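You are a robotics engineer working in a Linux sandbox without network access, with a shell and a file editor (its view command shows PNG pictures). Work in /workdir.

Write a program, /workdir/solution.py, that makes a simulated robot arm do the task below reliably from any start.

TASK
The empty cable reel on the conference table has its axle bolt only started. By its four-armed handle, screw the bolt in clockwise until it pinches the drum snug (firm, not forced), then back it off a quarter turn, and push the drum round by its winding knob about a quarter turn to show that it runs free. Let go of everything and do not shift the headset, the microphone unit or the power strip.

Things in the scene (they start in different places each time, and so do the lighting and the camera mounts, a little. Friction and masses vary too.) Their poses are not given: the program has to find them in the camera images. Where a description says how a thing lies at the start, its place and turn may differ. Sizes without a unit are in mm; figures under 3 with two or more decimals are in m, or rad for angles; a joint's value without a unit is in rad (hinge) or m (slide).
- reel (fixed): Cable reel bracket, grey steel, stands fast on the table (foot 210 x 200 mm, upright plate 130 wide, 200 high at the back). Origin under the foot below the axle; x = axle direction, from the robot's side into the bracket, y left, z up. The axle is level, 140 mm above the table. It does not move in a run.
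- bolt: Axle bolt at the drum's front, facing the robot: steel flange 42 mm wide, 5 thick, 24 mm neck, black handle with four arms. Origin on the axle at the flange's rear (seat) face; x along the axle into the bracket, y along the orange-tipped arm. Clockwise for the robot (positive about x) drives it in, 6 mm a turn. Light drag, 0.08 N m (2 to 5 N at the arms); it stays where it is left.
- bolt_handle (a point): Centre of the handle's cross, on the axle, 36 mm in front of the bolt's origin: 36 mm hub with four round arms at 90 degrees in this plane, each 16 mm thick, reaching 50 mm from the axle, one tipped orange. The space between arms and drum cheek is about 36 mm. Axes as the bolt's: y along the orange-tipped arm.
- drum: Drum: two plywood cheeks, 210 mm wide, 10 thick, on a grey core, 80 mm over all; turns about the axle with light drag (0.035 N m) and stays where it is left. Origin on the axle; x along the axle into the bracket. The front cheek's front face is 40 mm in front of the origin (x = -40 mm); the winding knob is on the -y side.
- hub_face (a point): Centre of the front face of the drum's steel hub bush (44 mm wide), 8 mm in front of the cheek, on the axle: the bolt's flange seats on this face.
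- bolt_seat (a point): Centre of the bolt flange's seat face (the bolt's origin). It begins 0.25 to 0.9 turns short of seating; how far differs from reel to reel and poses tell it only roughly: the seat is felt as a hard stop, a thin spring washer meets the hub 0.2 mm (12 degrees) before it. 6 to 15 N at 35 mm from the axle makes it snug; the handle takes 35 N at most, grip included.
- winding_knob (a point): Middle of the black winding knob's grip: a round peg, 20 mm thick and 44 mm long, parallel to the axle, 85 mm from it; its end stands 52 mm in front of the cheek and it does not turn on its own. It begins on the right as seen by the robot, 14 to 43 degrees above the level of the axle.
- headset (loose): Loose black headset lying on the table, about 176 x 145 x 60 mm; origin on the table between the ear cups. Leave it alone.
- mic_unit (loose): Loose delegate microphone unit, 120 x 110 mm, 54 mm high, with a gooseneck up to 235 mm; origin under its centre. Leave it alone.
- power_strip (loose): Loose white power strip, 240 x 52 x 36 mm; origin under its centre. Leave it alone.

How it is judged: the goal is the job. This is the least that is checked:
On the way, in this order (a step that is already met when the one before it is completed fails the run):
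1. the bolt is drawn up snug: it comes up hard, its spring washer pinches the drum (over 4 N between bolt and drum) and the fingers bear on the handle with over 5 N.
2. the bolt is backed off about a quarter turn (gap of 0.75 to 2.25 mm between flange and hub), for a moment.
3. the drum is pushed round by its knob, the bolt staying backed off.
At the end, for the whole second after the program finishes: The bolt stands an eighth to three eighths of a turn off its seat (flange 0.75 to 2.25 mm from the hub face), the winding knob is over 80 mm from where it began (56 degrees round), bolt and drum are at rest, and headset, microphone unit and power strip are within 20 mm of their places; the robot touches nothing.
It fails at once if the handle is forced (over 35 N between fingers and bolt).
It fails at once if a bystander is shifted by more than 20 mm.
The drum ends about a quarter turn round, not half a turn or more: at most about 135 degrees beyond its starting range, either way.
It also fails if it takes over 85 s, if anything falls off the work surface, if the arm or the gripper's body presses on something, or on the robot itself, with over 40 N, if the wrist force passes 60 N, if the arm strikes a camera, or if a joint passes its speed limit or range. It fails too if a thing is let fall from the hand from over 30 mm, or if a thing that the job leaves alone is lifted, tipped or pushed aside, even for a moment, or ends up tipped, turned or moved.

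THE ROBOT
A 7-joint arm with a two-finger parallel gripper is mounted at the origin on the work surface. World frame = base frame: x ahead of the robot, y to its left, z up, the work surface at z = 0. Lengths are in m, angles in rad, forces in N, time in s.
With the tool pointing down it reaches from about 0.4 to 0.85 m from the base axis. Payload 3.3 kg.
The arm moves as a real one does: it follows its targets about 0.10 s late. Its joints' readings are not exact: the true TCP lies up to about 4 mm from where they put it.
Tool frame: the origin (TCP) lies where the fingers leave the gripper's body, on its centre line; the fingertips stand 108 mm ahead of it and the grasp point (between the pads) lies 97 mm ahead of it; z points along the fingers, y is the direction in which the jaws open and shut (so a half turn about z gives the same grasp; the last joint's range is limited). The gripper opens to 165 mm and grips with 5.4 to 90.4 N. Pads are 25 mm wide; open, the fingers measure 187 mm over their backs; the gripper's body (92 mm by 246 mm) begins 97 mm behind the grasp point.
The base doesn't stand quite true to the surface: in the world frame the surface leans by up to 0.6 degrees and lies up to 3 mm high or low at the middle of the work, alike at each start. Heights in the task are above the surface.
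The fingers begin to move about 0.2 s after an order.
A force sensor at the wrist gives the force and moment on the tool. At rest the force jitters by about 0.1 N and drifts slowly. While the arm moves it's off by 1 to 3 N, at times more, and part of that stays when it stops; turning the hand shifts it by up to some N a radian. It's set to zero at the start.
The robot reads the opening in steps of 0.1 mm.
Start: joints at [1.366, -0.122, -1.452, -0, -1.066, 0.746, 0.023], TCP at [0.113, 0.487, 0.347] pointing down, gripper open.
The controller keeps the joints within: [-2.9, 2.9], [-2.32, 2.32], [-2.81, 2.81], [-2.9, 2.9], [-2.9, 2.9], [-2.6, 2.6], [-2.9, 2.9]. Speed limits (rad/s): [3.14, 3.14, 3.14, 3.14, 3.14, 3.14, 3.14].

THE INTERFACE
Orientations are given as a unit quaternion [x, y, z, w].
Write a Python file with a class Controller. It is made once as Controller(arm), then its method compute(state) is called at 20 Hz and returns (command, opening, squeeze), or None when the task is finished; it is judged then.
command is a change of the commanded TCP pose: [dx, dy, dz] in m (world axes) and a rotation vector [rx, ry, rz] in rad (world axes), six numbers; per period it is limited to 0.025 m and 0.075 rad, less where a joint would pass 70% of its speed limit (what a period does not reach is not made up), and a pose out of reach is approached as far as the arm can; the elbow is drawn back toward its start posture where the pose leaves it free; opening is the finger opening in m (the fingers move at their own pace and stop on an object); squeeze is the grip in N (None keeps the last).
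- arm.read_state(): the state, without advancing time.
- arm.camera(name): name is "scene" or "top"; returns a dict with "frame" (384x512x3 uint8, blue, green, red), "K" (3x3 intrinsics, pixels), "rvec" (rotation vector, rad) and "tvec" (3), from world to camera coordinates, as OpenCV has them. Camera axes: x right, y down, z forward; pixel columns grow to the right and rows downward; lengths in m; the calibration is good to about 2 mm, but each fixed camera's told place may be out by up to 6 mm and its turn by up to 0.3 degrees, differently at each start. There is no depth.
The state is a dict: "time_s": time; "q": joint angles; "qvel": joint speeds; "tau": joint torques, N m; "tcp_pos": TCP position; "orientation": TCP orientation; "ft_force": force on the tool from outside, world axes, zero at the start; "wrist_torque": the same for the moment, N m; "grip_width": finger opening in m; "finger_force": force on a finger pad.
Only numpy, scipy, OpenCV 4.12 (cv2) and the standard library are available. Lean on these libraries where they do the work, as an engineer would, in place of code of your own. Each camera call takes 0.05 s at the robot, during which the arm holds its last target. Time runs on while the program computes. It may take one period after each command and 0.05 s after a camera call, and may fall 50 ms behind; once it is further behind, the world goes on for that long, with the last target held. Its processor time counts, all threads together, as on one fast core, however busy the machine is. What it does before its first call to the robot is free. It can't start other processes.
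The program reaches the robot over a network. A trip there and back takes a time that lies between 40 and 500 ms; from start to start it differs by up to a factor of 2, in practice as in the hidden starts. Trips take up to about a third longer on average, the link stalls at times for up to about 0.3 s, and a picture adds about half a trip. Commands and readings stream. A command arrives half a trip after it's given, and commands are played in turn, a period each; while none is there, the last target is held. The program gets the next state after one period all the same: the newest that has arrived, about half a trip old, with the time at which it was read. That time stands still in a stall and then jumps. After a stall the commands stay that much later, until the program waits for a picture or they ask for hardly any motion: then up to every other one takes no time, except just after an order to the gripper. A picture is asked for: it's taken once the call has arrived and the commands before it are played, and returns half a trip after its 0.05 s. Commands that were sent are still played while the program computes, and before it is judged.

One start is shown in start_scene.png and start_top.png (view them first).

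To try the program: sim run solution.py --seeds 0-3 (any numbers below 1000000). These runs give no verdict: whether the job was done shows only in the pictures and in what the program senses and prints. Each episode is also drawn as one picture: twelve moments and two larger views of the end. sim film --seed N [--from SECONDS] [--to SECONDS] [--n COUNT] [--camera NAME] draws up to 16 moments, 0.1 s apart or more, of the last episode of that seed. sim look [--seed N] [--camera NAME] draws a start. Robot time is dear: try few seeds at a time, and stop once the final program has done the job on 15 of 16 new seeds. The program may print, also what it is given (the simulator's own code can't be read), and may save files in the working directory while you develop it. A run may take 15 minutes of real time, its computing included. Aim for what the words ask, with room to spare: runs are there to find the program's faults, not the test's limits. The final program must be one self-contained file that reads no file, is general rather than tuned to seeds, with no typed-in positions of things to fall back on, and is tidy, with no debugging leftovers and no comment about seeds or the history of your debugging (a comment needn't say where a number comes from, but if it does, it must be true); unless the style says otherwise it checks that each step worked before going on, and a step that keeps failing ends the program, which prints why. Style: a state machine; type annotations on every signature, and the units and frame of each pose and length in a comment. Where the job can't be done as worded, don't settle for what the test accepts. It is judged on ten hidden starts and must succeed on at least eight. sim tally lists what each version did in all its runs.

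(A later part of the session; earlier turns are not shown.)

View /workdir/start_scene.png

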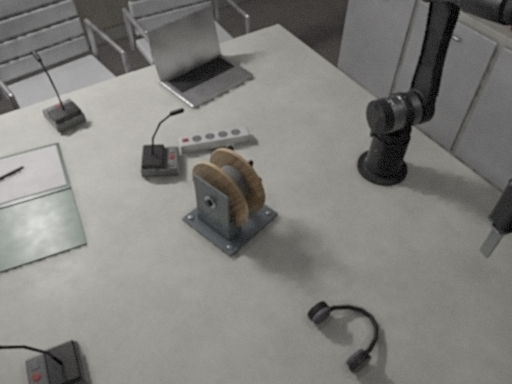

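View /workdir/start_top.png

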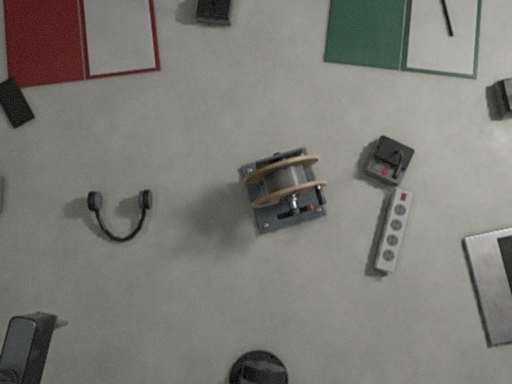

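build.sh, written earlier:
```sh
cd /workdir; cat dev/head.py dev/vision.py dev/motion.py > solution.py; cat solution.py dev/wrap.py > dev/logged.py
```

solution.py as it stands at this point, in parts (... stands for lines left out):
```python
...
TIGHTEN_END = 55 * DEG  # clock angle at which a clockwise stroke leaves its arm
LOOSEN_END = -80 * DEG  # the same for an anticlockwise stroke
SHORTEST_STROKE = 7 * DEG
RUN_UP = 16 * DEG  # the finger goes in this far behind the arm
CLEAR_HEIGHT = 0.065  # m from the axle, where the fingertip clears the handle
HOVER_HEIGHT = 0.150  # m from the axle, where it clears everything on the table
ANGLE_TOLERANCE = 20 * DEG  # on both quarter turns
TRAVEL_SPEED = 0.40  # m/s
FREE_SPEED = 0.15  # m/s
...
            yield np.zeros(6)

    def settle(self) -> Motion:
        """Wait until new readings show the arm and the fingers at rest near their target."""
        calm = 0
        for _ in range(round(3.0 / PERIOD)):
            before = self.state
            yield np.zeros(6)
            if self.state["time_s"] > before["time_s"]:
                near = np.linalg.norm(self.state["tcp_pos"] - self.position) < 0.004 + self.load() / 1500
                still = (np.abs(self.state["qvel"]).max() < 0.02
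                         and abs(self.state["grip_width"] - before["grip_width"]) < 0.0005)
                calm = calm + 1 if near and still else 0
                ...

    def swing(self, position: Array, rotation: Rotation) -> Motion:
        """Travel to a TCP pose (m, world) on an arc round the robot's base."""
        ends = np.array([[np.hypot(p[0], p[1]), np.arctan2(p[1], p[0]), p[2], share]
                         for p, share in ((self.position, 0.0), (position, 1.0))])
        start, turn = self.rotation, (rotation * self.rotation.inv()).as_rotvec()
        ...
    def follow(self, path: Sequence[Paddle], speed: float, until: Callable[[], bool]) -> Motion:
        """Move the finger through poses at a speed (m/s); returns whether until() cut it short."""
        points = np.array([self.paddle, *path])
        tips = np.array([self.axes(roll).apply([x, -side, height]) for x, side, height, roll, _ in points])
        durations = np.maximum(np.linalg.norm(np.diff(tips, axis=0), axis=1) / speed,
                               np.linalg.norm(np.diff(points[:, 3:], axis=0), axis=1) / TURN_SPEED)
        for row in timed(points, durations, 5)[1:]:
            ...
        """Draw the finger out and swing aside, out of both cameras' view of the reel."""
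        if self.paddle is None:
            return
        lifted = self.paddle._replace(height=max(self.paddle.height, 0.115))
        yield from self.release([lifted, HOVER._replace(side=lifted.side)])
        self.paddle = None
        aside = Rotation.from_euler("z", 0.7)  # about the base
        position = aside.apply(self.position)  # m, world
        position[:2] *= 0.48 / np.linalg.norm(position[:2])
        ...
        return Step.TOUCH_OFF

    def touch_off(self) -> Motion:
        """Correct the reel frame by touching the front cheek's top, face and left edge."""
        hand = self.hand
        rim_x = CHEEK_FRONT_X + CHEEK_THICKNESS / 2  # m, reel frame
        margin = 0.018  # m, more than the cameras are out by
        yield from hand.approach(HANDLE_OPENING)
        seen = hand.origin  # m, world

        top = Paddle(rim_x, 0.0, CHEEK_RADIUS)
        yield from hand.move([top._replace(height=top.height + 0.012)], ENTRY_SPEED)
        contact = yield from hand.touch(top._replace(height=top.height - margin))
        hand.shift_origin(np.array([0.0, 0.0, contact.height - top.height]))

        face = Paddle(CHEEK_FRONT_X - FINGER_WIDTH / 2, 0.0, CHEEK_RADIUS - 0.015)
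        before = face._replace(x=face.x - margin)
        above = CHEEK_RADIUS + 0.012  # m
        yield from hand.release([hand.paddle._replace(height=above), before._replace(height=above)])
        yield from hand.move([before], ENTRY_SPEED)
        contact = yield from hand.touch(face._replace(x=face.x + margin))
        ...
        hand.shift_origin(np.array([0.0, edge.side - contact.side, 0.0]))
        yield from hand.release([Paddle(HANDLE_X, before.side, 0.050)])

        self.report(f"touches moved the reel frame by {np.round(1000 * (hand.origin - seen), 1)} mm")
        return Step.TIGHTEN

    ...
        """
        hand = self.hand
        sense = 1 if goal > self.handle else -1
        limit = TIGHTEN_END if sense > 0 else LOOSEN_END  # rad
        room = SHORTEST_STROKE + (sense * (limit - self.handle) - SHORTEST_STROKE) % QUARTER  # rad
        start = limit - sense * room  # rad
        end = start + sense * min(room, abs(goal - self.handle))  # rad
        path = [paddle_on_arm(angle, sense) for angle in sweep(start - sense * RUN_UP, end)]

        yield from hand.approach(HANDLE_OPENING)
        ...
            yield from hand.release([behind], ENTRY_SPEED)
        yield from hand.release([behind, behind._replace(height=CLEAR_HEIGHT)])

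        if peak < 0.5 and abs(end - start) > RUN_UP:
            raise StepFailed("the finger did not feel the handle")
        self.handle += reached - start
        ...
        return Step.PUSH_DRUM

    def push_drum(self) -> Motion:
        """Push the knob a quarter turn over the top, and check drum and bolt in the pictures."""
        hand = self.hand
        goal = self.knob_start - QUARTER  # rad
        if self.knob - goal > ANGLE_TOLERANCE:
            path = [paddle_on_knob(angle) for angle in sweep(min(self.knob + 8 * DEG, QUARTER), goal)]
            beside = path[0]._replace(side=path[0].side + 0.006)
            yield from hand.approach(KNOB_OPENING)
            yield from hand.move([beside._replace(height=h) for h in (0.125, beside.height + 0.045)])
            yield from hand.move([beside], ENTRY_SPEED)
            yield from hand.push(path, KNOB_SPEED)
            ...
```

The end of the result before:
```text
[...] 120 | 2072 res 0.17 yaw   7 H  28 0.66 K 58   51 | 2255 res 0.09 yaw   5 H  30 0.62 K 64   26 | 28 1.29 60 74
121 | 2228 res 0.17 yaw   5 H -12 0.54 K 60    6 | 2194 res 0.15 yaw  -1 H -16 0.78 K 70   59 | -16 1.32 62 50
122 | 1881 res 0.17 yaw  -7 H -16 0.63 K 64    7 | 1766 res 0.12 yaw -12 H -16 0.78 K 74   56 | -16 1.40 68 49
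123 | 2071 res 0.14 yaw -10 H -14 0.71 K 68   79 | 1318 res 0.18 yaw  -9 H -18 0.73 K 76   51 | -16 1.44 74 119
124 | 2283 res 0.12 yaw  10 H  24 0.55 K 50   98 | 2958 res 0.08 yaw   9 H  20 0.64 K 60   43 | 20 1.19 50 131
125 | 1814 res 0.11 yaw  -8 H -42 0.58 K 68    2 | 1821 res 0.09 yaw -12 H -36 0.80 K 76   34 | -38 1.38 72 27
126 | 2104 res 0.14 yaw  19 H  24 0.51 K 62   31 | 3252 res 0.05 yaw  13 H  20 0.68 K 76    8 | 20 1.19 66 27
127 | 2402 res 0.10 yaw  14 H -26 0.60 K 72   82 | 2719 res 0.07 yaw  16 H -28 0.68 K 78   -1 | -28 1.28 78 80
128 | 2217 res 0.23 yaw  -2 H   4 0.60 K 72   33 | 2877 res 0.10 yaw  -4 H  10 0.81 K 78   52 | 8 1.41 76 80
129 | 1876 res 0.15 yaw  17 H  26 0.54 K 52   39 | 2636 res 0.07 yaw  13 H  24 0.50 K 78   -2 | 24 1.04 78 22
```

```bash
cd /workdir; python3 - <<'E'
s=open('dev/motion.py').read()
def rep(a,b):
    global s
    assert s.count(a)==1,a
    s=s.replace(a,b)
rep("        limit = TIGHTEN_END if sense > 0 else LOOSEN_END  # rad\n","        limit, run_up = (TIGHTEN_END, TIGHTEN_RUN_UP) if sense > 0 else (LOOSEN_END, LOOSEN_RUN_UP)  # rad\n")
rep("start - sense * RUN_UP","start - sense * run_up")
rep("abs(end - start) > RUN_UP","abs(end - start) > ANGLE_TOLERANCE")
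rep("            path = [paddle_on_knob(angle) for angle in sweep(min(self.knob + 8 * DEG, QUARTER), goal)]","            start = min(self.knob + KNOB_RUN_UP, QUARTER)  # rad\n            path = [paddle_on_knob(angle) for angle in sweep(start, goal)]")
rep('"""Wait until new readings show the arm and the fingers at rest near their target."""','"""Wait, 3 s at most, until new readings show arm and fingers at rest near their target."""')
rep('''                near = np.linalg.norm(self.state["tcp_pos"] - self.position) < 0.004 + self.load() / 1500
''','''                slack = 0.004 + self.load() / 1500  # m; the arm yields to the load
                near = np.linalg.norm(self.state["tcp_pos"] - self.position) < slack
''')
rep('''        tips = np.array([self.axes(roll).apply([x, -side, height]) for x, side, height, roll, _ in points])
''','''        tips = np.array([self.axes(p.roll).apply([p.x, -p.side, p.height])  # m, world axes
                         for p in (self.paddle, *path)])
''')
rep('''        ends = np.array([[np.hypot''','''        # Each end: distance from the base axis (m), bearing (rad), height (m), share of the turn.
        ends = np.array([[np.hypot''')
rep("max(self.paddle.height, 0.115))","max(self.paddle.height, ABOVE_DRUM))")
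rep("(0.125, beside.height + 0.045)","(ABOVE_DRUM, beside.height + 0.045)")
rep("        above = CHEEK_RADIUS + 0.012  # m\n","")
rep("[hand.paddle._replace(height=above), before._replace(height=above)]","[pose._replace(height=ABOVE_DRUM) for pose in (hand.paddle, before)]")
rep("top._replace(height=top.height + 0.012)","top._replace(height=ABOVE_DRUM)")
rep('''        aside = Rotation.from_euler("z", 0.7)  # about the base''','''        aside = Rotation.from_euler("z", PARK_SWING)''')
rep("*= 0.48 /","*= PARK_REACH /")
rep('''        """Correct the reel frame by touching the front cheek's top, face and left edge."""''','''        """Correct the reel frame by touching the front cheek's top, face and left edge.

        The poses are the finger's (m, reel frame).
        """''')
rep('''        """Push the knob a quarter turn over the top, and check drum and bolt in the pictures."""''','''        """Push the knob a quarter turn over the top, and check drum and bolt in the pictures.

        The poses are the finger's (m, reel frame).
        """''')
rep('''        self.report(f"touches moved the reel frame by {np.round(1000 * (hand.origin - seen), 1)} mm")''','''        self.report(f"touches moved the reel frame by {1000 * np.linalg.norm(hand.origin - seen):.0f} mm")''')
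open('dev/motion.py','w').write(s)
s=open('dev/head.py').read()
rep("RUN_UP = 16 * DEG  # the finger goes in this far behind the arm\n","""TIGHTEN_RUN_UP = 22 * DEG  # the finger goes in this far behind the arm, midway to the next
LOOSEN_RUN_UP = 16 * DEG  # less, because the knob is on that side
KNOB_RUN_UP = 13 * DEG
""")
rep("HOVER_HEIGHT =","ABOVE_DRUM = 0.117  # m from the axle, where it clears the cheeks and the knob\nHOVER_HEIGHT =")
rep("ANGLE_TOLERANCE =","PARK_SWING = 0.7  # rad about the base, to the left of the reel\nPARK_REACH = 0.48  # m from the base axis\nANGLE_TOLERANCE =")
open('dev/head.py','w').write(s)
E
sh dev/build.sh; cat solution.py; awk 'length>110' solution.py | wc -l
cat solution.py > dev/fault.py; cat >> dev/fault.py <<'E'

_arm=paddle_on_arm; _knob=paddle_on_knob; _C=Controller; F={'arm':True,'knob':True}
def paddle_on_arm(a,s):
    p=_arm(a,s); return p._replace(x=p.x-0.04) if F['arm'] else p
def paddle_on_knob(a):
    return _knob(max(a,20*DEG) if F['knob'] else a)
class Controller(_C):
    def report(s,t):
        super().report(t)
        if 'TIGHTEN failed' in t: F['arm']=False
        if 'PUSH_DRUM failed' in t: F['knob']=False
E
sim run dev/fault.py --seeds 0
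```

```text
"""Snug the reel's axle bolt, back it off a quarter turn and push the drum round.

The right finger of the half-open gripper works as a paddle.  Loaded alone, a
finger gives way at twice the squeeze, so at the lightest squeeze the jaw is an
11 N force limiter: the bolt cannot be forced however late the link reports the
seat, and the jaw giving way is the sign that the seat is reached.

Lengths are in m, angles in rad, forces in N and times in s.
World frame: the robot's base frame.
Reel frame: origin on the axle in the middle of the drum, x along the axle into
the bracket, y left, z up.
Clock angle: about the axle, 0 straight up, positive clockwise for the robot.
"""
from __future__ import annotations

from collections import deque
from collections.abc import Callable, Generator, Sequence
from enum import Enum, auto
from typing import Any, NamedTuple

import cv2
import numpy as np
from scipy.ndimage import uniform_filter1d
from scipy.optimize import least_squares
from scipy.spatial.transform import Rotation

Array = np.ndarray
Part = tuple[Array, int]  # corners of a convex solid (m, reel frame), its paint (0..255)
Motion = Generator[Array, None, Any]  # yields one TCP step per period (m and rad, world)

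DEG = np.pi / 180  # rad
QUARTER = np.pi / 2  # rad
PERIOD = 0.05  # s

# The reel (m, reel frame).
AXLE_HEIGHT = 0.140  # above the table
CHEEK_RADIUS = 0.105
CHEEK_FRONT_X = -0.040
CHEEK_THICKNESS = 0.010
HANDLE_X = -0.087  # plane of the arms, with the bolt half a turn off its seat
ARM_RADIUS = 0.008
ARM_LENGTH = 0.042  # from the axle to the centre of an arm's round end
KNOB_RADIUS = 0.010
KNOB_ORBIT = 0.085
KNOB_X = (-0.092, -0.048)  # ends of the grip
KNOB_START = (47 * DEG, 76 * DEG)  # clock angles between which the knob begins

# The hand.
FINGER_LENGTH = 0.108  # m, from the TCP to the tips
FINGER_WIDTH = 0.025  # m
FINGER_THICKNESS = 0.011  # m
HANDLE_OPENING = 0.100  # m, keeps the idle finger off the handle and above things on the table
KNOB_OPENING = 0.140  # m, keeps the gripper's body from overhanging the knob's side
LIGHT_SQUEEZE = 5.4  # N, one finger gives way at 11 N
FIRM_SQUEEZE = 9.0  # N, one finger gives way at 18 N, enough to undo a snug bolt
GIVE = 0.002  # m of opening lost or gained that count as giving way
TOUCH_FORCE = 2.5  # N on the finger that count as a touch
BUMP_FORCE = 12.0  # N at the wrist, stops a move that should be free

# The strokes.
LEVER = 0.030  # m from the axle, where the fingertip bears on an arm
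TIGHTEN_END = 55 * DEG  # clock angle at which a clockwise stroke leaves its arm
LOOSEN_END = -80 * DEG  # the same for an anticlockwise stroke
SHORTEST_STROKE = 7 * DEG
TIGHTEN_RUN_UP = 22 * DEG  # the finger goes in this far behind the arm, midway to the next
LOOSEN_RUN_UP = 16 * DEG  # less, because the knob is on that side
KNOB_RUN_UP = 13 * DEG
CLEAR_HEIGHT = 0.065  # m from the axle, where the fingertip clears the handle
ABOVE_DRUM = 0.117  # m from the axle, where it clears the cheeks and the knob
HOVER_HEIGHT = 0.150  # m from the axle, where it clears everything on the table
PARK_SWING = 0.7  # rad about the base, to the left of the reel
PARK_REACH = 0.48  # m from the base axis
ANGLE_TOLERANCE = 20 * DEG  # on both quarter turns
TRAVEL_SPEED = 0.40  # m/s
FREE_SPEED = 0.15  # m/s
ENTRY_SPEED = 0.07  # m/s
PUSH_SPEED = 0.028  # m/s
KNOB_SPEED = 0.040  # m/s
TOUCH_SPEED = 0.010  # m/s
TURN_SPEED = 0.9  # rad/s
ATTEMPTS = 3  # per step


class StepFailed(Exception):
    """A step did not do what it should; the message says why."""


# ------------------------------------------------------------------ vision

def reel_to_world(reel: Array, points: Array) -> Array:
    """Points (m) from the reel frame to the world; reel is world x, y (m) and yaw (rad)."""
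    cos, sin = np.cos(reel[2]), np.sin(reel[2])
    turn = np.array([[cos, sin, 0.0], [-sin, cos, 0.0], [0.0, 0.0, 1.0]])
    return points @ turn + [reel[0], reel[1], AXLE_HEIGHT]


def on_clock(x: float, radius: float, angle: float) -> Array:
    """The point (m, reel frame) at a radius (m) and clock angle (rad) in the plane x (m)."""
    return np.array([x, -radius * np.sin(angle), radius * np.cos(angle)])


def cylinder(x0: float, x1: float, radius: float) -> Array:
    """Corners (m, reel frame) of a cylinder on the axle between the planes x0 and x1 (m)."""
    angles = np.linspace(0, 2 * np.pi, 40, endpoint=False)
    return np.array([on_clock(x, radius, a) for x in (x0, x1) for a in angles])


def slab(x0: float, x1: float, width: float, height: float) -> Array:
    """Corners (m, reel frame) of a box that stands on the table, centred under the axle."""
    return np.array([[x, y, z - AXLE_HEIGHT] for x in (x0, x1)
                     for y in (-width / 2, width / 2) for z in (0.0, height)])


# Solids (m, reel frame).  Sizes that the task does not give are fitted to camera pictures.
CHEEKS = [cylinder(-0.040, -0.030, CHEEK_RADIUS), cylinder(0.030, 0.040, CHEEK_RADIUS)]
STEEL = [slab(-0.110, 0.100, 0.200, 0.009), slab(0.056, 0.068, 0.130, 0.200),
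         cylinder(-0.030, 0.030, 0.050), cylinder(-0.048, -0.040, 0.022),
         cylinder(-0.078, -0.048, 0.012)]
HANDLE_HUB = cylinder(HANDLE_X - ARM_RADIUS, HANDLE_X + ARM_RADIUS, 0.018)
KNOB_PEG = cylinder(*KNOB_X, KNOB_RADIUS)
ARM_END = np.vstack([cylinder(x, x, np.sqrt(ARM_RADIUS**2 - x**2))[:40:4]
                     for x in ARM_RADIUS * np.sin(np.linspace(-1.5, 1.5, 7))])


def handle_solids(angle: float) -> list[Array]:
    """The handle (m, reel frame) with one arm at this clock angle (rad)."""
    return [HANDLE_HUB] + [
        np.vstack([ARM_END + on_clock(HANDLE_X, r, angle + k * QUARTER) for r in (0.0, ARM_LENGTH)])
        for k in range(4)]


def knob_solids(angle: float) -> list[Array]:
    """The winding knob (m, reel frame) at this clock angle (rad)."""
    return [KNOB_PEG + on_clock(0.0, KNOB_ORBIT, angle)]


class View:
    """The mean of some pictures from one camera, with the cues that the reel is found by."""

    WINDOW = 140  # px, side of the square that holds the reel
    OVERSAMPLE = 4
    COLOUR_BLUR = 1.4  # px, how much softer than the model the colour cues are

    def __init__(self, shots: Sequence[dict[str, Any]]) -> None:
        self.matrix = np.asarray(shots[0]["K"], float)  # px
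        self.turn = cv2.Rodrigues(np.asarray(shots[0]["rvec"], float))[0]  # world to camera
        self.shift = np.asarray(shots[0]["tvec"], float).ravel()  # m, camera frame
        self.eye = -self.turn.T @ self.shift  # m, world
        image = np.mean([shot["frame"] for shot in shots], axis=0, dtype=np.float32)
        image *= 100 / np.median(image[::4, ::4].reshape(-1, 3), axis=0)  # the table is grey
        blue, green, red = cv2.split(image)
        grey = cv2.cvtColor(image, cv2.COLOR_BGR2GRAY)
        level = cv2.GaussianBlur(grey, (0, 0), 1.5) + 20
        self.yellowness = cv2.GaussianBlur(green - blue, (0, 0), 0.7) / level
        self.redness = cv2.GaussianBlur(red - green, (0, 0), 0.7) / level
        # Thin things darker than their surroundings, and the orange tip with them.
        disc = cv2.getStructuringElement(cv2.MORPH_ELLIPSE, (13, 13))
        log_grey = np.log(cv2.GaussianBlur(grey, (0, 0), 0.6) + 10)
        dark = cv2.morphologyEx(log_grey, cv2.MORPH_BLACKHAT, disc)
        orange = 8 * (self.redness - 0.6 * self.yellowness - 0.06)
        self.blackness = np.clip(np.maximum(dark, orange) / 0.6, 0, 1)

    def project(self, points: Array) -> Array:
        """Pixels of points (m, world)."""
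        rays = (points @ self.turn.T + self.shift) @ self.matrix.T
        return rays[..., :2] / rays[..., 2:]

    def window(self, reel: Array, centre: Array, size: int) -> Array:
        """Top left pixel of a square of this size (px) round a point (m, reel frame)."""
        return np.round(self.project(reel_to_world(reel, centre)) - size / 2)

    @staticmethod
    def crop(image: Array, corner: Array, size: int) -> Array:
        """The square of this size (px) with its top left pixel at corner."""
        return cv2.getRectSubPix(image, (size, size), tuple(corner + (size - 1) / 2))

    def render(self, reel: Array, parts: Sequence[Part], corner: Array, size: int) -> Array:
        """The parts painted far to near into a square window, scaled to 0..1."""
        eye_x = (self.eye[:2] - reel[:2]) @ [np.cos(reel[2]), np.sin(reel[2])]  # m, reel frame

        def depth(part: Part) -> float:
            """How far along the axle the part is from the camera (m); the foot is under all."""
            low, high = part[0].min(axis=0), part[0].max(axis=0)
            return np.inf if high[2] < -CHEEK_RADIUS else abs(np.clip(eye_x, low[0], high[0]) - eye_x)

        canvas = np.zeros((size * self.OVERSAMPLE,) * 2, np.uint8)
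        for solid, paint in sorted(parts, key=depth, reverse=True):
            pixels = (self.project(reel_to_world(reel, solid)) - corner + 0.5) * self.OVERSAMPLE - 0.5
            outline = cv2.convexHull(np.round(16 * pixels).astype(np.int32))
            cv2.fillConvexPoly(canvas, outline, paint, cv2.LINE_8, 4)
        return cv2.resize(canvas, (size, size), interpolation=cv2.INTER_AREA) / np.float32(255)

    def guess_reel(self) -> Array:
        """Rough reel pose (world x, y in m, yaw in rad) from the densest patch of plywood colour."""
        wood = ((self.yellowness > 0.05) & (self.redness > 0.25 * self.yellowness)
                & (self.redness < 1.5 * self.yellowness))
        densest = cv2.minMaxLoc(cv2.blur(wood.astype(np.float32), (61, 61)))[3]
        pixels = np.argwhere(wood)[:, ::-1]
        pixels = pixels[np.linalg.norm(pixels - densest, axis=1) < 55]
        if len(pixels) < 150:
            raise StepFailed("no plywood drum is in view")
        ray = self.turn.T @ np.linalg.solve(self.matrix, [*pixels.mean(axis=0), 1.0])
        centre = self.eye + ray * (AXLE_HEIGHT - self.eye[2]) / ray[2]
        return np.array([centre[0], centre[1], 0.0])

    def fit_reel(self, reel: Array) -> Array:
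        """Refine a reel pose (world x, y in m, yaw in rad) until the model matches the colours."""
        size = self.WINDOW
        corner = self.window(reel, np.zeros(3), size)
        warmth = self.crop(self.yellowness + 0.5 * self.redness, corner, size)
        layers = [[(s, wood) for s in CHEEKS] + [(s, 255 - wood) for s in STEEL] for wood in (255, 0)]
        steps = np.array([0.001, 0.001, 0.01])  # m, m, rad

        def misfit(pose: Array, seen: Array, blur: float) -> Array:
            """What is left of the picture once wood, steel and table get their best colours."""
            drawn = [cv2.GaussianBlur(self.render(pose, parts, corner, size), (0, 0),
                                      np.hypot(self.COLOUR_BLUR, blur)).ravel() for parts in layers]
            basis = np.column_stack([*drawn, np.ones(size * size)])
            return seen - basis @ np.linalg.lstsq(basis.T @ basis, basis.T @ seen, rcond=None)[0]

        def slopes(pose: Array, seen: Array, blur: float) -> Array:
            """Central differences, wide enough to step over the renderer's pixel grid."""
            return np.column_stack([misfit(pose + d, seen, blur) - misfit(pose - d, seen, blur)
                                    for d in np.diag(steps)]) / (2 * steps)

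        for blur in (4.0, 0.3):  # px
            seen = cv2.GaussianBlur(warmth, (0, 0), blur).ravel()
            fit = least_squares(misfit, reel, slopes, x_scale=steps, ftol=1e-3, max_nfev=10,
                                args=(seen, blur))
            reel = fit.x
        if np.var(fit.fun) > 0.5 * np.var(seen):
            raise StepFailed("what the camera shows does not match the reel")
        return reel

    def silhouette(self, reel: Array, solids: Sequence[Array], corner: Array, size: int) -> Array:
        """How much of each pixel of a window the solids cover where the cheeks do not hide them."""
        return self.render(reel, [(s, 255) for s in solids] + [(s, 0) for s in CHEEKS], corner, size)

    def score_handle(self, reel: Array, angle: float) -> float:
        """Correlation of the picture with the handle at a clock angle (rad), give or take a pixel."""
        size = 56  # px
        corner = self.window(reel, on_clock(HANDLE_X, 0.0, 0.0), size)
        drawn = cv2.GaussianBlur(self.silhouette(reel, handle_solids(angle), corner, size), (0, 0), 0.7)
        if drawn.sum() < 20:  # px, as good as hidden
            return 0.0
        seen = self.crop(self.blackness, corner - 1, size + 2)
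        return float(cv2.matchTemplate(seen, drawn, cv2.TM_CCOEFF_NORMED).max())

    def score_knob(self, reel: Array, angle: float) -> float:
        """Black less light area (px) that the knob would cover at a clock angle (rad)."""
        size = 32  # px
        corner = self.window(reel, on_clock(np.mean(KNOB_X), KNOB_ORBIT, angle), size)
        drawn = self.silhouette(reel, knob_solids(angle), corner, size)
        return float(np.sum(drawn * (2 * self.crop(self.blackness, corner, size) - 1)))


class Eyes:
    """Both cameras.  Each keeps its own reel pose, since each is out by its own error."""

    def __init__(self, arm: Any) -> None:
        self.arm = arm
        self.views: list[View] = []
        self.reels: list[Array] = []  # per camera: world x, y (m) and yaw (rad)

    def take_pictures(self) -> None:
        """Get new views; the arm must be out of the way."""
        self.views = [View([self.arm.camera(name) for _ in range(2)]) for name in ("top", "scene")]

    def find_reel(self) -> Array:
        """The reel's pose: world x, y (m) and yaw (rad)."""
        top, scene = self.views
        from_top = top.fit_reel(top.guess_reel())
        self.reels = [from_top, scene.fit_reel(from_top)]
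        if np.any(np.abs(self.reels[1] - from_top) > [0.035, 0.035, 6 * DEG]):
            raise StepFailed("the cameras disagree on where the reel is")
        return np.mean(self.reels, axis=0)

    def best_angle(self, score: Callable[[View, Array, float], float], angles: Array,
                   least: float, name: str) -> float:
        """The clock angle (rad) that scores best over both views."""
        totals = [sum(score(view, reel, a) for view, reel in zip(self.views, self.reels)) for a in angles]
        if max(totals) < least:
            raise StepFailed(f"the {name} cannot be made out")
        return float(angles[np.argmax(totals)])

    def find_handle(self, near: float) -> float:
        """Clock angle (rad) of the handle's arm that is nearest to a given clock angle (rad)."""
        return self.best_angle(View.score_handle, near + np.arange(-44, 46, 2) * DEG, 0.5, "handle")

    def find_knob(self, low: float, high: float) -> float:
        """Clock angle (rad) of the knob, looked for between two clock angles (rad)."""
        return self.best_angle(View.score_knob, np.arange(low, high, 2 * DEG), -30.0, "knob")


# ------------------------------------------------------------------ motion

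class Paddle(NamedTuple):
    """Pose of the middle of the right fingertip, in the reel frame turned about the axle by roll."""
< truncated lines 299-452 >
...e]
                         for p, share in ((self.position, 0.0), (position, 1.0))])
        start, turn = self.rotation, (rotation * self.rotation.inv()).as_rotvec()
        duration = max(np.linalg.norm(position - self.position) / TRAVEL_SPEED,
                       np.linalg.norm(turn) / TURN_SPEED)
        for radius, bearing, z, share in timed(ends, np.array([duration]), 11):
            yield self.step(np.array([radius * np.cos(bearing), radius * np.sin(bearing), z]),
                            Rotation.from_rotvec(share * turn) * start)

    def follow(self, path: Sequence[Paddle], speed: float, until: Callable[[], bool]) -> Motion:
        """Move the finger through poses at a speed (m/s); returns whether until() cut it short."""
        points = np.array([self.paddle, *path])
        tips = np.array([self.axes(p.roll).apply([p.x, -p.side, p.height])  # m, world axes
                         for p in (self.paddle, *path)])
        durations = np.maximum(np.linalg.norm(np.diff(tips, axis=0), axis=1) / speed,
                               np.linalg.norm(np.diff(points[:, 3:], axis=0), axis=1) / TURN_SPEED)
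        for row in timed(points, durations, 5)[1:]:
            if until():
                return True
            self.paddle = Paddle(*row)
            yield self.step(*self.tcp_pose(self.paddle))
        return False

    def move(self, path: Sequence[Paddle], speed: float = FREE_SPEED) -> Motion:
        """Move through poses at a speed (m/s), on a way that should be free."""
        zero = np.median(self.forces, axis=0)  # N, world

        def bumped() -> bool:
            """Whether the wrist feels more than its own drift and spikes."""
            return bool(np.linalg.norm(np.median(self.forces, axis=0) - zero) > BUMP_FORCE)

        if (yield from self.follow(path, speed, bumped)):
            raise StepFailed("the hand bumped into something")

    def release(self, path: Sequence[Paddle], speed: float = FREE_SPEED) -> Motion:
        """Move out of a contact through poses at a speed (m/s)."""
        yield from self.follow(path, speed, lambda: False)

    def push(self, path: Sequence[Paddle], speed: float) -> Motion:
        """Push along poses at a speed (m/s) unless the finger gives way; returns the peak load (N)."""
        loads = []

        def blocked() -> bool:
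            """Note the load, and tell whether it has overcome the jaw."""
            loads.append(self.load())
            return self.gave_way()

        yield from self.follow(path, speed, blocked)
        yield from self.settle()
        return max(*loads, self.load())

    def touch(self, goal: Paddle) -> Motion:
        """Creep towards a pose until the finger meets something; returns its measured pose there."""
        start = self.paddle
        met = yield from self.follow([goal], TOUCH_SPEED, lambda: self.load() > TOUCH_FORCE)
        contact = self.measured()
        yield from self.release([start], ENTRY_SPEED)
        if not met:
            raise StepFailed("the finger did not meet the drum where the cameras put it")
        return contact

    def shift_origin(self, offset: Array) -> None:
        """Move the reel frame by an offset (m, reel frame), the upright finger staying where it is."""
        self.origin = self.origin + self.axes().apply(offset)
        x, side, height = self.paddle[:3]
        self.paddle = Paddle(x - offset[0], side + offset[1], height - offset[2])

    def approach(self, opening: float) -> Motion:
        """Come from the parking place to above the handle, with this opening (m)."""
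        if self.paddle is None:
            self.opening, self.squeeze = opening, LIGHT_SQUEEZE
            yield from self.swing(*self.tcp_pose(HOVER))
            self.paddle = HOVER
            yield from self.resync()

    def park(self) -> Motion:
        """Draw the finger out and swing aside, out of both cameras' view of the reel."""
        if self.paddle is None:
            return
        lifted = self.paddle._replace(height=max(self.paddle.height, ABOVE_DRUM))
        yield from self.release([lifted, HOVER._replace(side=lifted.side)])
        self.paddle = None
        aside = Rotation.from_euler("z", PARK_SWING)
        position = aside.apply(self.position)  # m, world
        position[:2] *= PARK_REACH / np.linalg.norm(position[:2])
        yield from self.swing(position, aside * self.rotation)


# ----------------------------------------------------------- state machine

class Step(Enum):
    """States of the job, in their order."""

    LOCATE = auto()
    TOUCH_OFF = auto()
    TIGHTEN = auto()
    BACK_OFF = auto()
    PUSH_DRUM = auto()
    DONE = auto()


class Controller:
    """Each state is a generator of commands that checks its result and returns the next state."""

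    def __init__(self, arm: Any) -> None:
        self.eyes = Eyes(arm)
        self.hand: Hand | None = None
        self.job = self.run()
        # Clock angles (rad); the handle's follow one arm through whole turns.
        self.handle = self.handle_start = self.seat = 0.0
        self.knob = self.knob_start = 0.0

    def compute(self, state: dict[str, Any]) -> tuple[Array, float, float] | None:
        """The next TCP step (m and rad, world), opening (m) and squeeze (N); None at the end."""
        if self.hand is None:
            self.hand = Hand(state)
        self.hand.update(state)
        command = next(self.job, None)
        return None if command is None else (command, self.hand.opening, self.hand.squeeze)

    def report(self, text: str) -> None:
        """Print a line of progress."""
        print(f"{self.hand.state['time_s']:5.1f} s  {text}")

    def run(self) -> Motion:
        """Go through the states; after a failure, stand back, look again and retry."""
        actions = {Step.LOCATE: self.locate, Step.TOUCH_OFF: self.touch_off, Step.TIGHTEN: self.tighten,
                   Step.BACK_OFF: self.back_off, Step.PUSH_DRUM: self.push_drum}
        failures = dict.fromkeys(Step, 0)
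        step, failed = Step.LOCATE, False
        while step is not Step.DONE:
            try:
                if failed:
                    yield from self.hand.park()
                    if failures[step] >= ATTEMPTS:
                        break
                    if step is not Step.LOCATE:
                        yield from self.look()
                step, failed = (yield from actions[step]()), False
            except StepFailed as error:
                failures[step] += 1
                failed = True
                self.report(f"{step.name} failed: {error}")
        self.report("done" if step is Step.DONE else f"giving up: {step.name} keeps failing")

    def look(self) -> Motion:
        """Stand back and measure the handle and the knob again."""
        yield from self.hand.park()
        self.eyes.take_pictures()
        self.handle = self.eyes.find_handle(self.handle)
        self.knob = self.eyes.find_knob(self.knob_start - 140 * DEG, self.knob_start + 40 * DEG)

    def locate(self) -> Motion:
        """Find the reel, the handle and the knob in the pictures."""
        yield from self.hand.hold(PERIOD)
        self.eyes.take_pictures()
        reel = self.eyes.find_reel()  # world x, y (m) and yaw (rad)
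        self.hand.origin, self.hand.yaw = reel_to_world(reel, np.zeros(3)), reel[2]
        self.handle = self.handle_start = self.eyes.find_handle(0.0)
        self.knob = self.knob_start = self.eyes.find_knob(KNOB_START[0] - 3 * DEG, KNOB_START[1] + 3 * DEG)
        self.report(f"reel at {reel[0]:.3f}, {reel[1]:.3f} m, yaw {reel[2] / DEG:.0f} deg; "
                    f"handle at {self.handle / DEG:.0f} deg, knob at {self.knob / DEG:.0f} deg")
        return Step.TOUCH_OFF

    def touch_off(self) -> Motion:
        """Correct the reel frame by touching the front cheek's top, face and left edge.

        The poses are the finger's (m, reel frame).
        """
        hand = self.hand
        rim_x = CHEEK_FRONT_X + CHEEK_THICKNESS / 2  # m, reel frame
        margin = 0.018  # m, more than the cameras are out by
        yield from hand.approach(HANDLE_OPENING)
        seen = hand.origin  # m, world

        top = Paddle(rim_x, 0.0, CHEEK_RADIUS)
        yield from hand.move([top._replace(height=ABOVE_DRUM)], ENTRY_SPEED)
        contact = yield from hand.touch(top._replace(height=top.height - margin))
        hand.shift_origin(np.array([0.0, 0.0, contact.height - top.height]))

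        face = Paddle(CHEEK_FRONT_X - FINGER_WIDTH / 2, 0.0, CHEEK_RADIUS - 0.015)
        before = face._replace(x=face.x - margin)
        yield from hand.release([pose._replace(height=ABOVE_DRUM) for pose in (hand.paddle, before)])
        yield from hand.move([before], ENTRY_SPEED)
        contact = yield from hand.touch(face._replace(x=face.x + margin))
        hand.shift_origin(np.array([contact.x - face.x, 0.0, 0.0]))

        edge = Paddle(rim_x, -CHEEK_RADIUS - FINGER_THICKNESS / 2, 0.006)
        before = edge._replace(side=edge.side - margin)
        clear = face._replace(x=face.x - 0.010)
        yield from hand.release([clear, clear._replace(side=before.side)])
        yield from hand.move([before])
        contact = yield from hand.touch(edge._replace(side=edge.side + margin))
        hand.shift_origin(np.array([0.0, edge.side - contact.side, 0.0]))
        yield from hand.release([Paddle(HANDLE_X, before.side, 0.050)])

        self.report(f"touches moved the reel frame by {1000 * np.linalg.norm(hand.origin - seen):.0f} mm")
        return Step.TIGHTEN

    def stroke(self, goal: float) -> Motion:
        """Push the handiest arm once, to bring the handle nearer to a clock angle (rad).

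        Returns the force (N) that the handle held against the finger, 0 if it ran free.
        """
        hand = self.hand
        sense = 1 if goal > self.handle else -1
        limit, run_up = (TIGHTEN_END, TIGHTEN_RUN_UP) if sense > 0 else (LOOSEN_END, LOOSEN_RUN_UP)  # rad
        room = SHORTEST_STROKE + (sense * (limit - self.handle) - SHORTEST_STROKE) % QUARTER  # rad
        start = limit - sense * room  # rad
        end = start + sense * min(room, abs(goal - self.handle))  # rad
        path = [paddle_on_arm(angle, sense) for angle in sweep(start - sense * run_up, end)]

        yield from hand.approach(HANDLE_OPENING)
        hand.squeeze = LIGHT_SQUEEZE if sense > 0 else FIRM_SQUEEZE
        yield from hand.move([path[0]._replace(height=CLEAR_HEIGHT)])
        yield from hand.move(path[:1], ENTRY_SPEED)
        peak = yield from hand.push(path, PUSH_SPEED)
        held = 0.0
        if hand.gave_way():
            yield from hand.hold(0.4)
            held = hand.load()
        reached = arm_at_paddle(hand.measured(), sense)  # rad
        behind = paddle_on_arm(reached - sense * 12 * DEG, sense)
        if held:
            yield from hand.release([behind], ENTRY_SPEED)
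        yield from hand.release([behind, behind._replace(height=CLEAR_HEIGHT)])

        if peak < 0.5 and abs(end - start) > ANGLE_TOLERANCE:
            raise StepFailed("the finger did not feel the handle")
        self.handle += reached - start
        return held

    def tighten(self) -> Motion:
        """Push arm after arm over the top until the bolt holds against the jaw's force limit."""
        while self.handle - self.handle_start < 5 * QUARTER:
            held = yield from self.stroke(np.inf)
            turned = self.handle - self.handle_start  # rad
            if held:
                if turned < QUARTER - ANGLE_TOLERANCE or held < 1.5 * LIGHT_SQUEEZE:
                    raise StepFailed("the finger was stopped, but not by the bolt's seat")
                self.seat = self.handle
                self.report(f"snug after {turned / (2 * np.pi):.2f} turns, {held:.1f} N on the handle")
                return Step.BACK_OFF
        raise StepFailed("the bolt does not come up to its seat")

    def back_off(self) -> Motion:
        """Turn the handle to a quarter turn short of the seat, and check that in the pictures."""
        goal = self.seat - QUARTER  # rad
        for _ in range(2):
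            if abs(self.handle - goal) > SHORTEST_STROKE and (yield from self.stroke(goal)):
                raise StepFailed("the bolt does not come loose")
        yield from self.look()
        backed = self.seat - self.handle  # rad
        self.report(f"backed off by {backed / DEG:.0f} deg")
        if abs(backed - QUARTER) > ANGLE_TOLERANCE:
            raise StepFailed("the bolt is not a quarter turn off its seat")
        return Step.PUSH_DRUM

    def push_drum(self) -> Motion:
        """Push the knob a quarter turn over the top, and check drum and bolt in the pictures.

        The poses are the finger's (m, reel frame).
        """
        hand = self.hand
        goal = self.knob_start - QUARTER  # rad
        if self.knob - goal > ANGLE_TOLERANCE:
            start = min(self.knob + KNOB_RUN_UP, QUARTER)  # rad
            path = [paddle_on_knob(angle) for angle in sweep(start, goal)]
            beside = path[0]._replace(side=path[0].side + 0.006)
            yield from hand.approach(KNOB_OPENING)
            yield from hand.move([beside._replace(height=h) for h in (ABOVE_DRUM, beside.height + 0.045)])
            yield from hand.move([beside], ENTRY_SPEED)
            yield from hand.push(path, KNOB_SPEED)
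            jammed = hand.gave_way()
            yield from hand.release([hand.paddle._replace(side=hand.measured().side + 0.010)], ENTRY_SPEED)
            if jammed:
                raise StepFailed("the drum does not run free")
            yield from self.look()
        turned, backed = self.knob_start - self.knob, self.seat - self.handle  # rad
        self.report(f"drum turned by {turned / DEG:.0f} deg, bolt {backed / DEG:.0f} deg off its seat")
        if abs(turned - QUARTER) > ANGLE_TOLERANCE:
            raise StepFailed("the drum is not a quarter turn round")
        if abs(backed - QUARTER) > 1.5 * ANGLE_TOLERANCE:
            raise StepFailed("the bolt did not stay where it was left")
        return Step.DONE
0
seed 0: ran (68.13 s, 0.33 s of it while the program computed)
  peaks (forces smoothed over 0.04 s; joint_speed as a share of its limit): {'wrist_N': 11.29, 'joint_speed': 0.28}
  printed:
      0.0 s  reel at 0.714, -0.009 m, yaw -16 deg; handle at -30 deg, knob at 64 deg
     15.3 s  touches moved the reel frame by 3 mm
     20.6 s  TIGHTEN failed: the finger did not feel the handle
     36.8 s  snug after 0.37 turns, 10.9 N on the handle
     44.4 s  backed off by 91 deg
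     55.2 s  drum turned by 48 deg, bolt 89 deg off its seat
     55.2 s  PUSH_DRUM failed: the drum is not a quarter turn round
     65.6 s  PUSH_DRUM failed: the knob cannot be made out
     65.6 s  PUSH_DRUM failed: the knob cannot be made out
     65.6 s  giving up: PUSH_DRUM keeps failing
seed 0 drawn, picture: /workdir/pics/film_14_0.png
1 run
```

View /workdir/pics/film_14_0.png

```bash
cd /workdir; cat > dev/t5.py <<'E'
import sys,pickle,glob; sys.path.insert(0,'.')
from solution import *
np.set_printoptions(linewidth=250,precision=0,suppress=True)
T=[]
for f in sys.argv[1:]:
    log,pics,rep,reels=pickle.load(open(f,'rb')); row=[]
    K=np.arange(-70,100,6)*DEG; print(f,rep[-2][1]); 
    for sh,q in zip(([c for n,c in pics[-4:-2]],[c for n,c in pics[-2:]]),reels):
        v=View(sh); print(np.array([v.score_knob(q,a) for a in K]).astype(int))
        c=v.window(q,np.array([-.07,0,0.04]),80); im=np.mean([x['frame'] for x in sh],0,dtype=np.float32)
        row+=[cv2.resize(v.crop(im*1.5,c,80),None,fx=4,fy=4,interpolation=cv2.INTER_CUBIC).clip(0,255).astype(np.uint8),cv2.cvtColor(cv2.resize(v.crop(v.blackness*255,c,80),(320,320)).astype(np.uint8),8)]
    T.append(np.hstack(row))
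print((K/DEG).round().astype(int))
cv2.imwrite('pics/t.png',np.vstack(T))
E
python3 dev/t5.py data/run_*
```

View /workdir/pics/t.png

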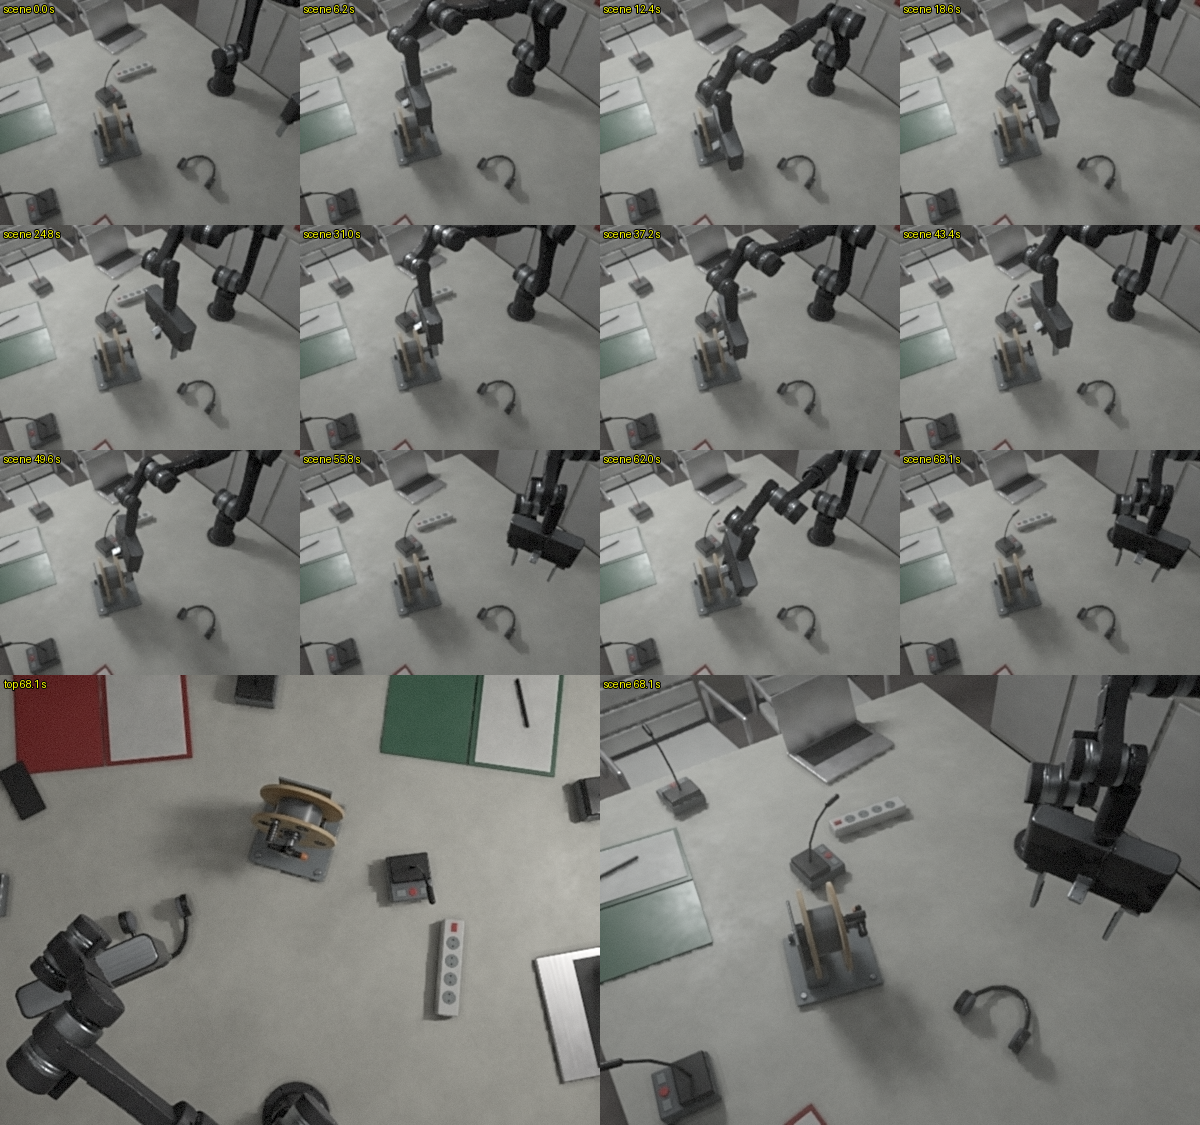

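```text
data/run_0.545_-0.127.pkl drum turned by 92 deg, bolt 91 deg off its seat
[ -77  -74  -45    3    7  -10  -67  -60  -32   -7   -4  -35  -38  -44  -67  -95 -108 -112 -112 -104 -103 -102 -102 -105 -109 -113 -116 -118 -118]
[-81 -58 -45 -16  51  75  23 -31 -25  -9 -20 -55 -88 -90 -69 -49 -39 -37 -38 -40 -38 -35 -32 -31 -33 -34 -32 -21  -4]
data/run_0.574_-0.096.pkl drum turned by 94 deg, bolt 89 deg off its seat
[-117 -118 -109  -50    7   22  -30  -72  -46   12   11  -29  -52  -62  -93 -115 -122 -120 -115 -112 -111 -112 -115 -117 -119 -122 -122 -122 -121]
[-115 -104  -74  -48    6   59   17  -50  -50  -65  -94 -115 -115 -113 -102  -84  -63  -44  -30  -22  -16  -12  -11  -11  -11   -8   -2    0    0]
data/run_0.656_0.199.pkl drum turned by 92 deg, bolt 90 deg off its seat
[-106  -99  -86  -73  -71  -81  -44   14   75   20  -45  -47  -35  -22  -21  -54  -92 -115 -104  -89  -77  -79  -87  -92  -93  -93  -93  -93  -96]
[-141 -149 -150 -137 -105  -85  -68   29  117   26  -54  -82 -124 -152 -151 -144 -140 -132 -128 -120 -110 -101  -89  -76  -59  -43  -26  -10    0]
data/run_0.698_-0.001.pkl drum turned by 100 deg, bolt 85 deg off its seat
[-102  -98  -91  -86  -84  -38    9    1  -46  -63  -10   12  -14  -35  -32  -51  -95 -116 -111 -101  -92  -91  -94  -98 -102 -105 -108 -110 -111]
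[-145 -108  -63  -38  -28  -18   22   19  -35 -118 -136 -150 -149 -148 -146 -145 -142 -140 -139 -134 -130 -125 -119 -113 -107 -102  -97  -92  -88]
[-70 -64 -58 -52 -46 -40 -34 -28 -22 -16 -10  -4   2   8  14  20  26  32  38  44  50  56  62  68  74  80  86  92  98]
```

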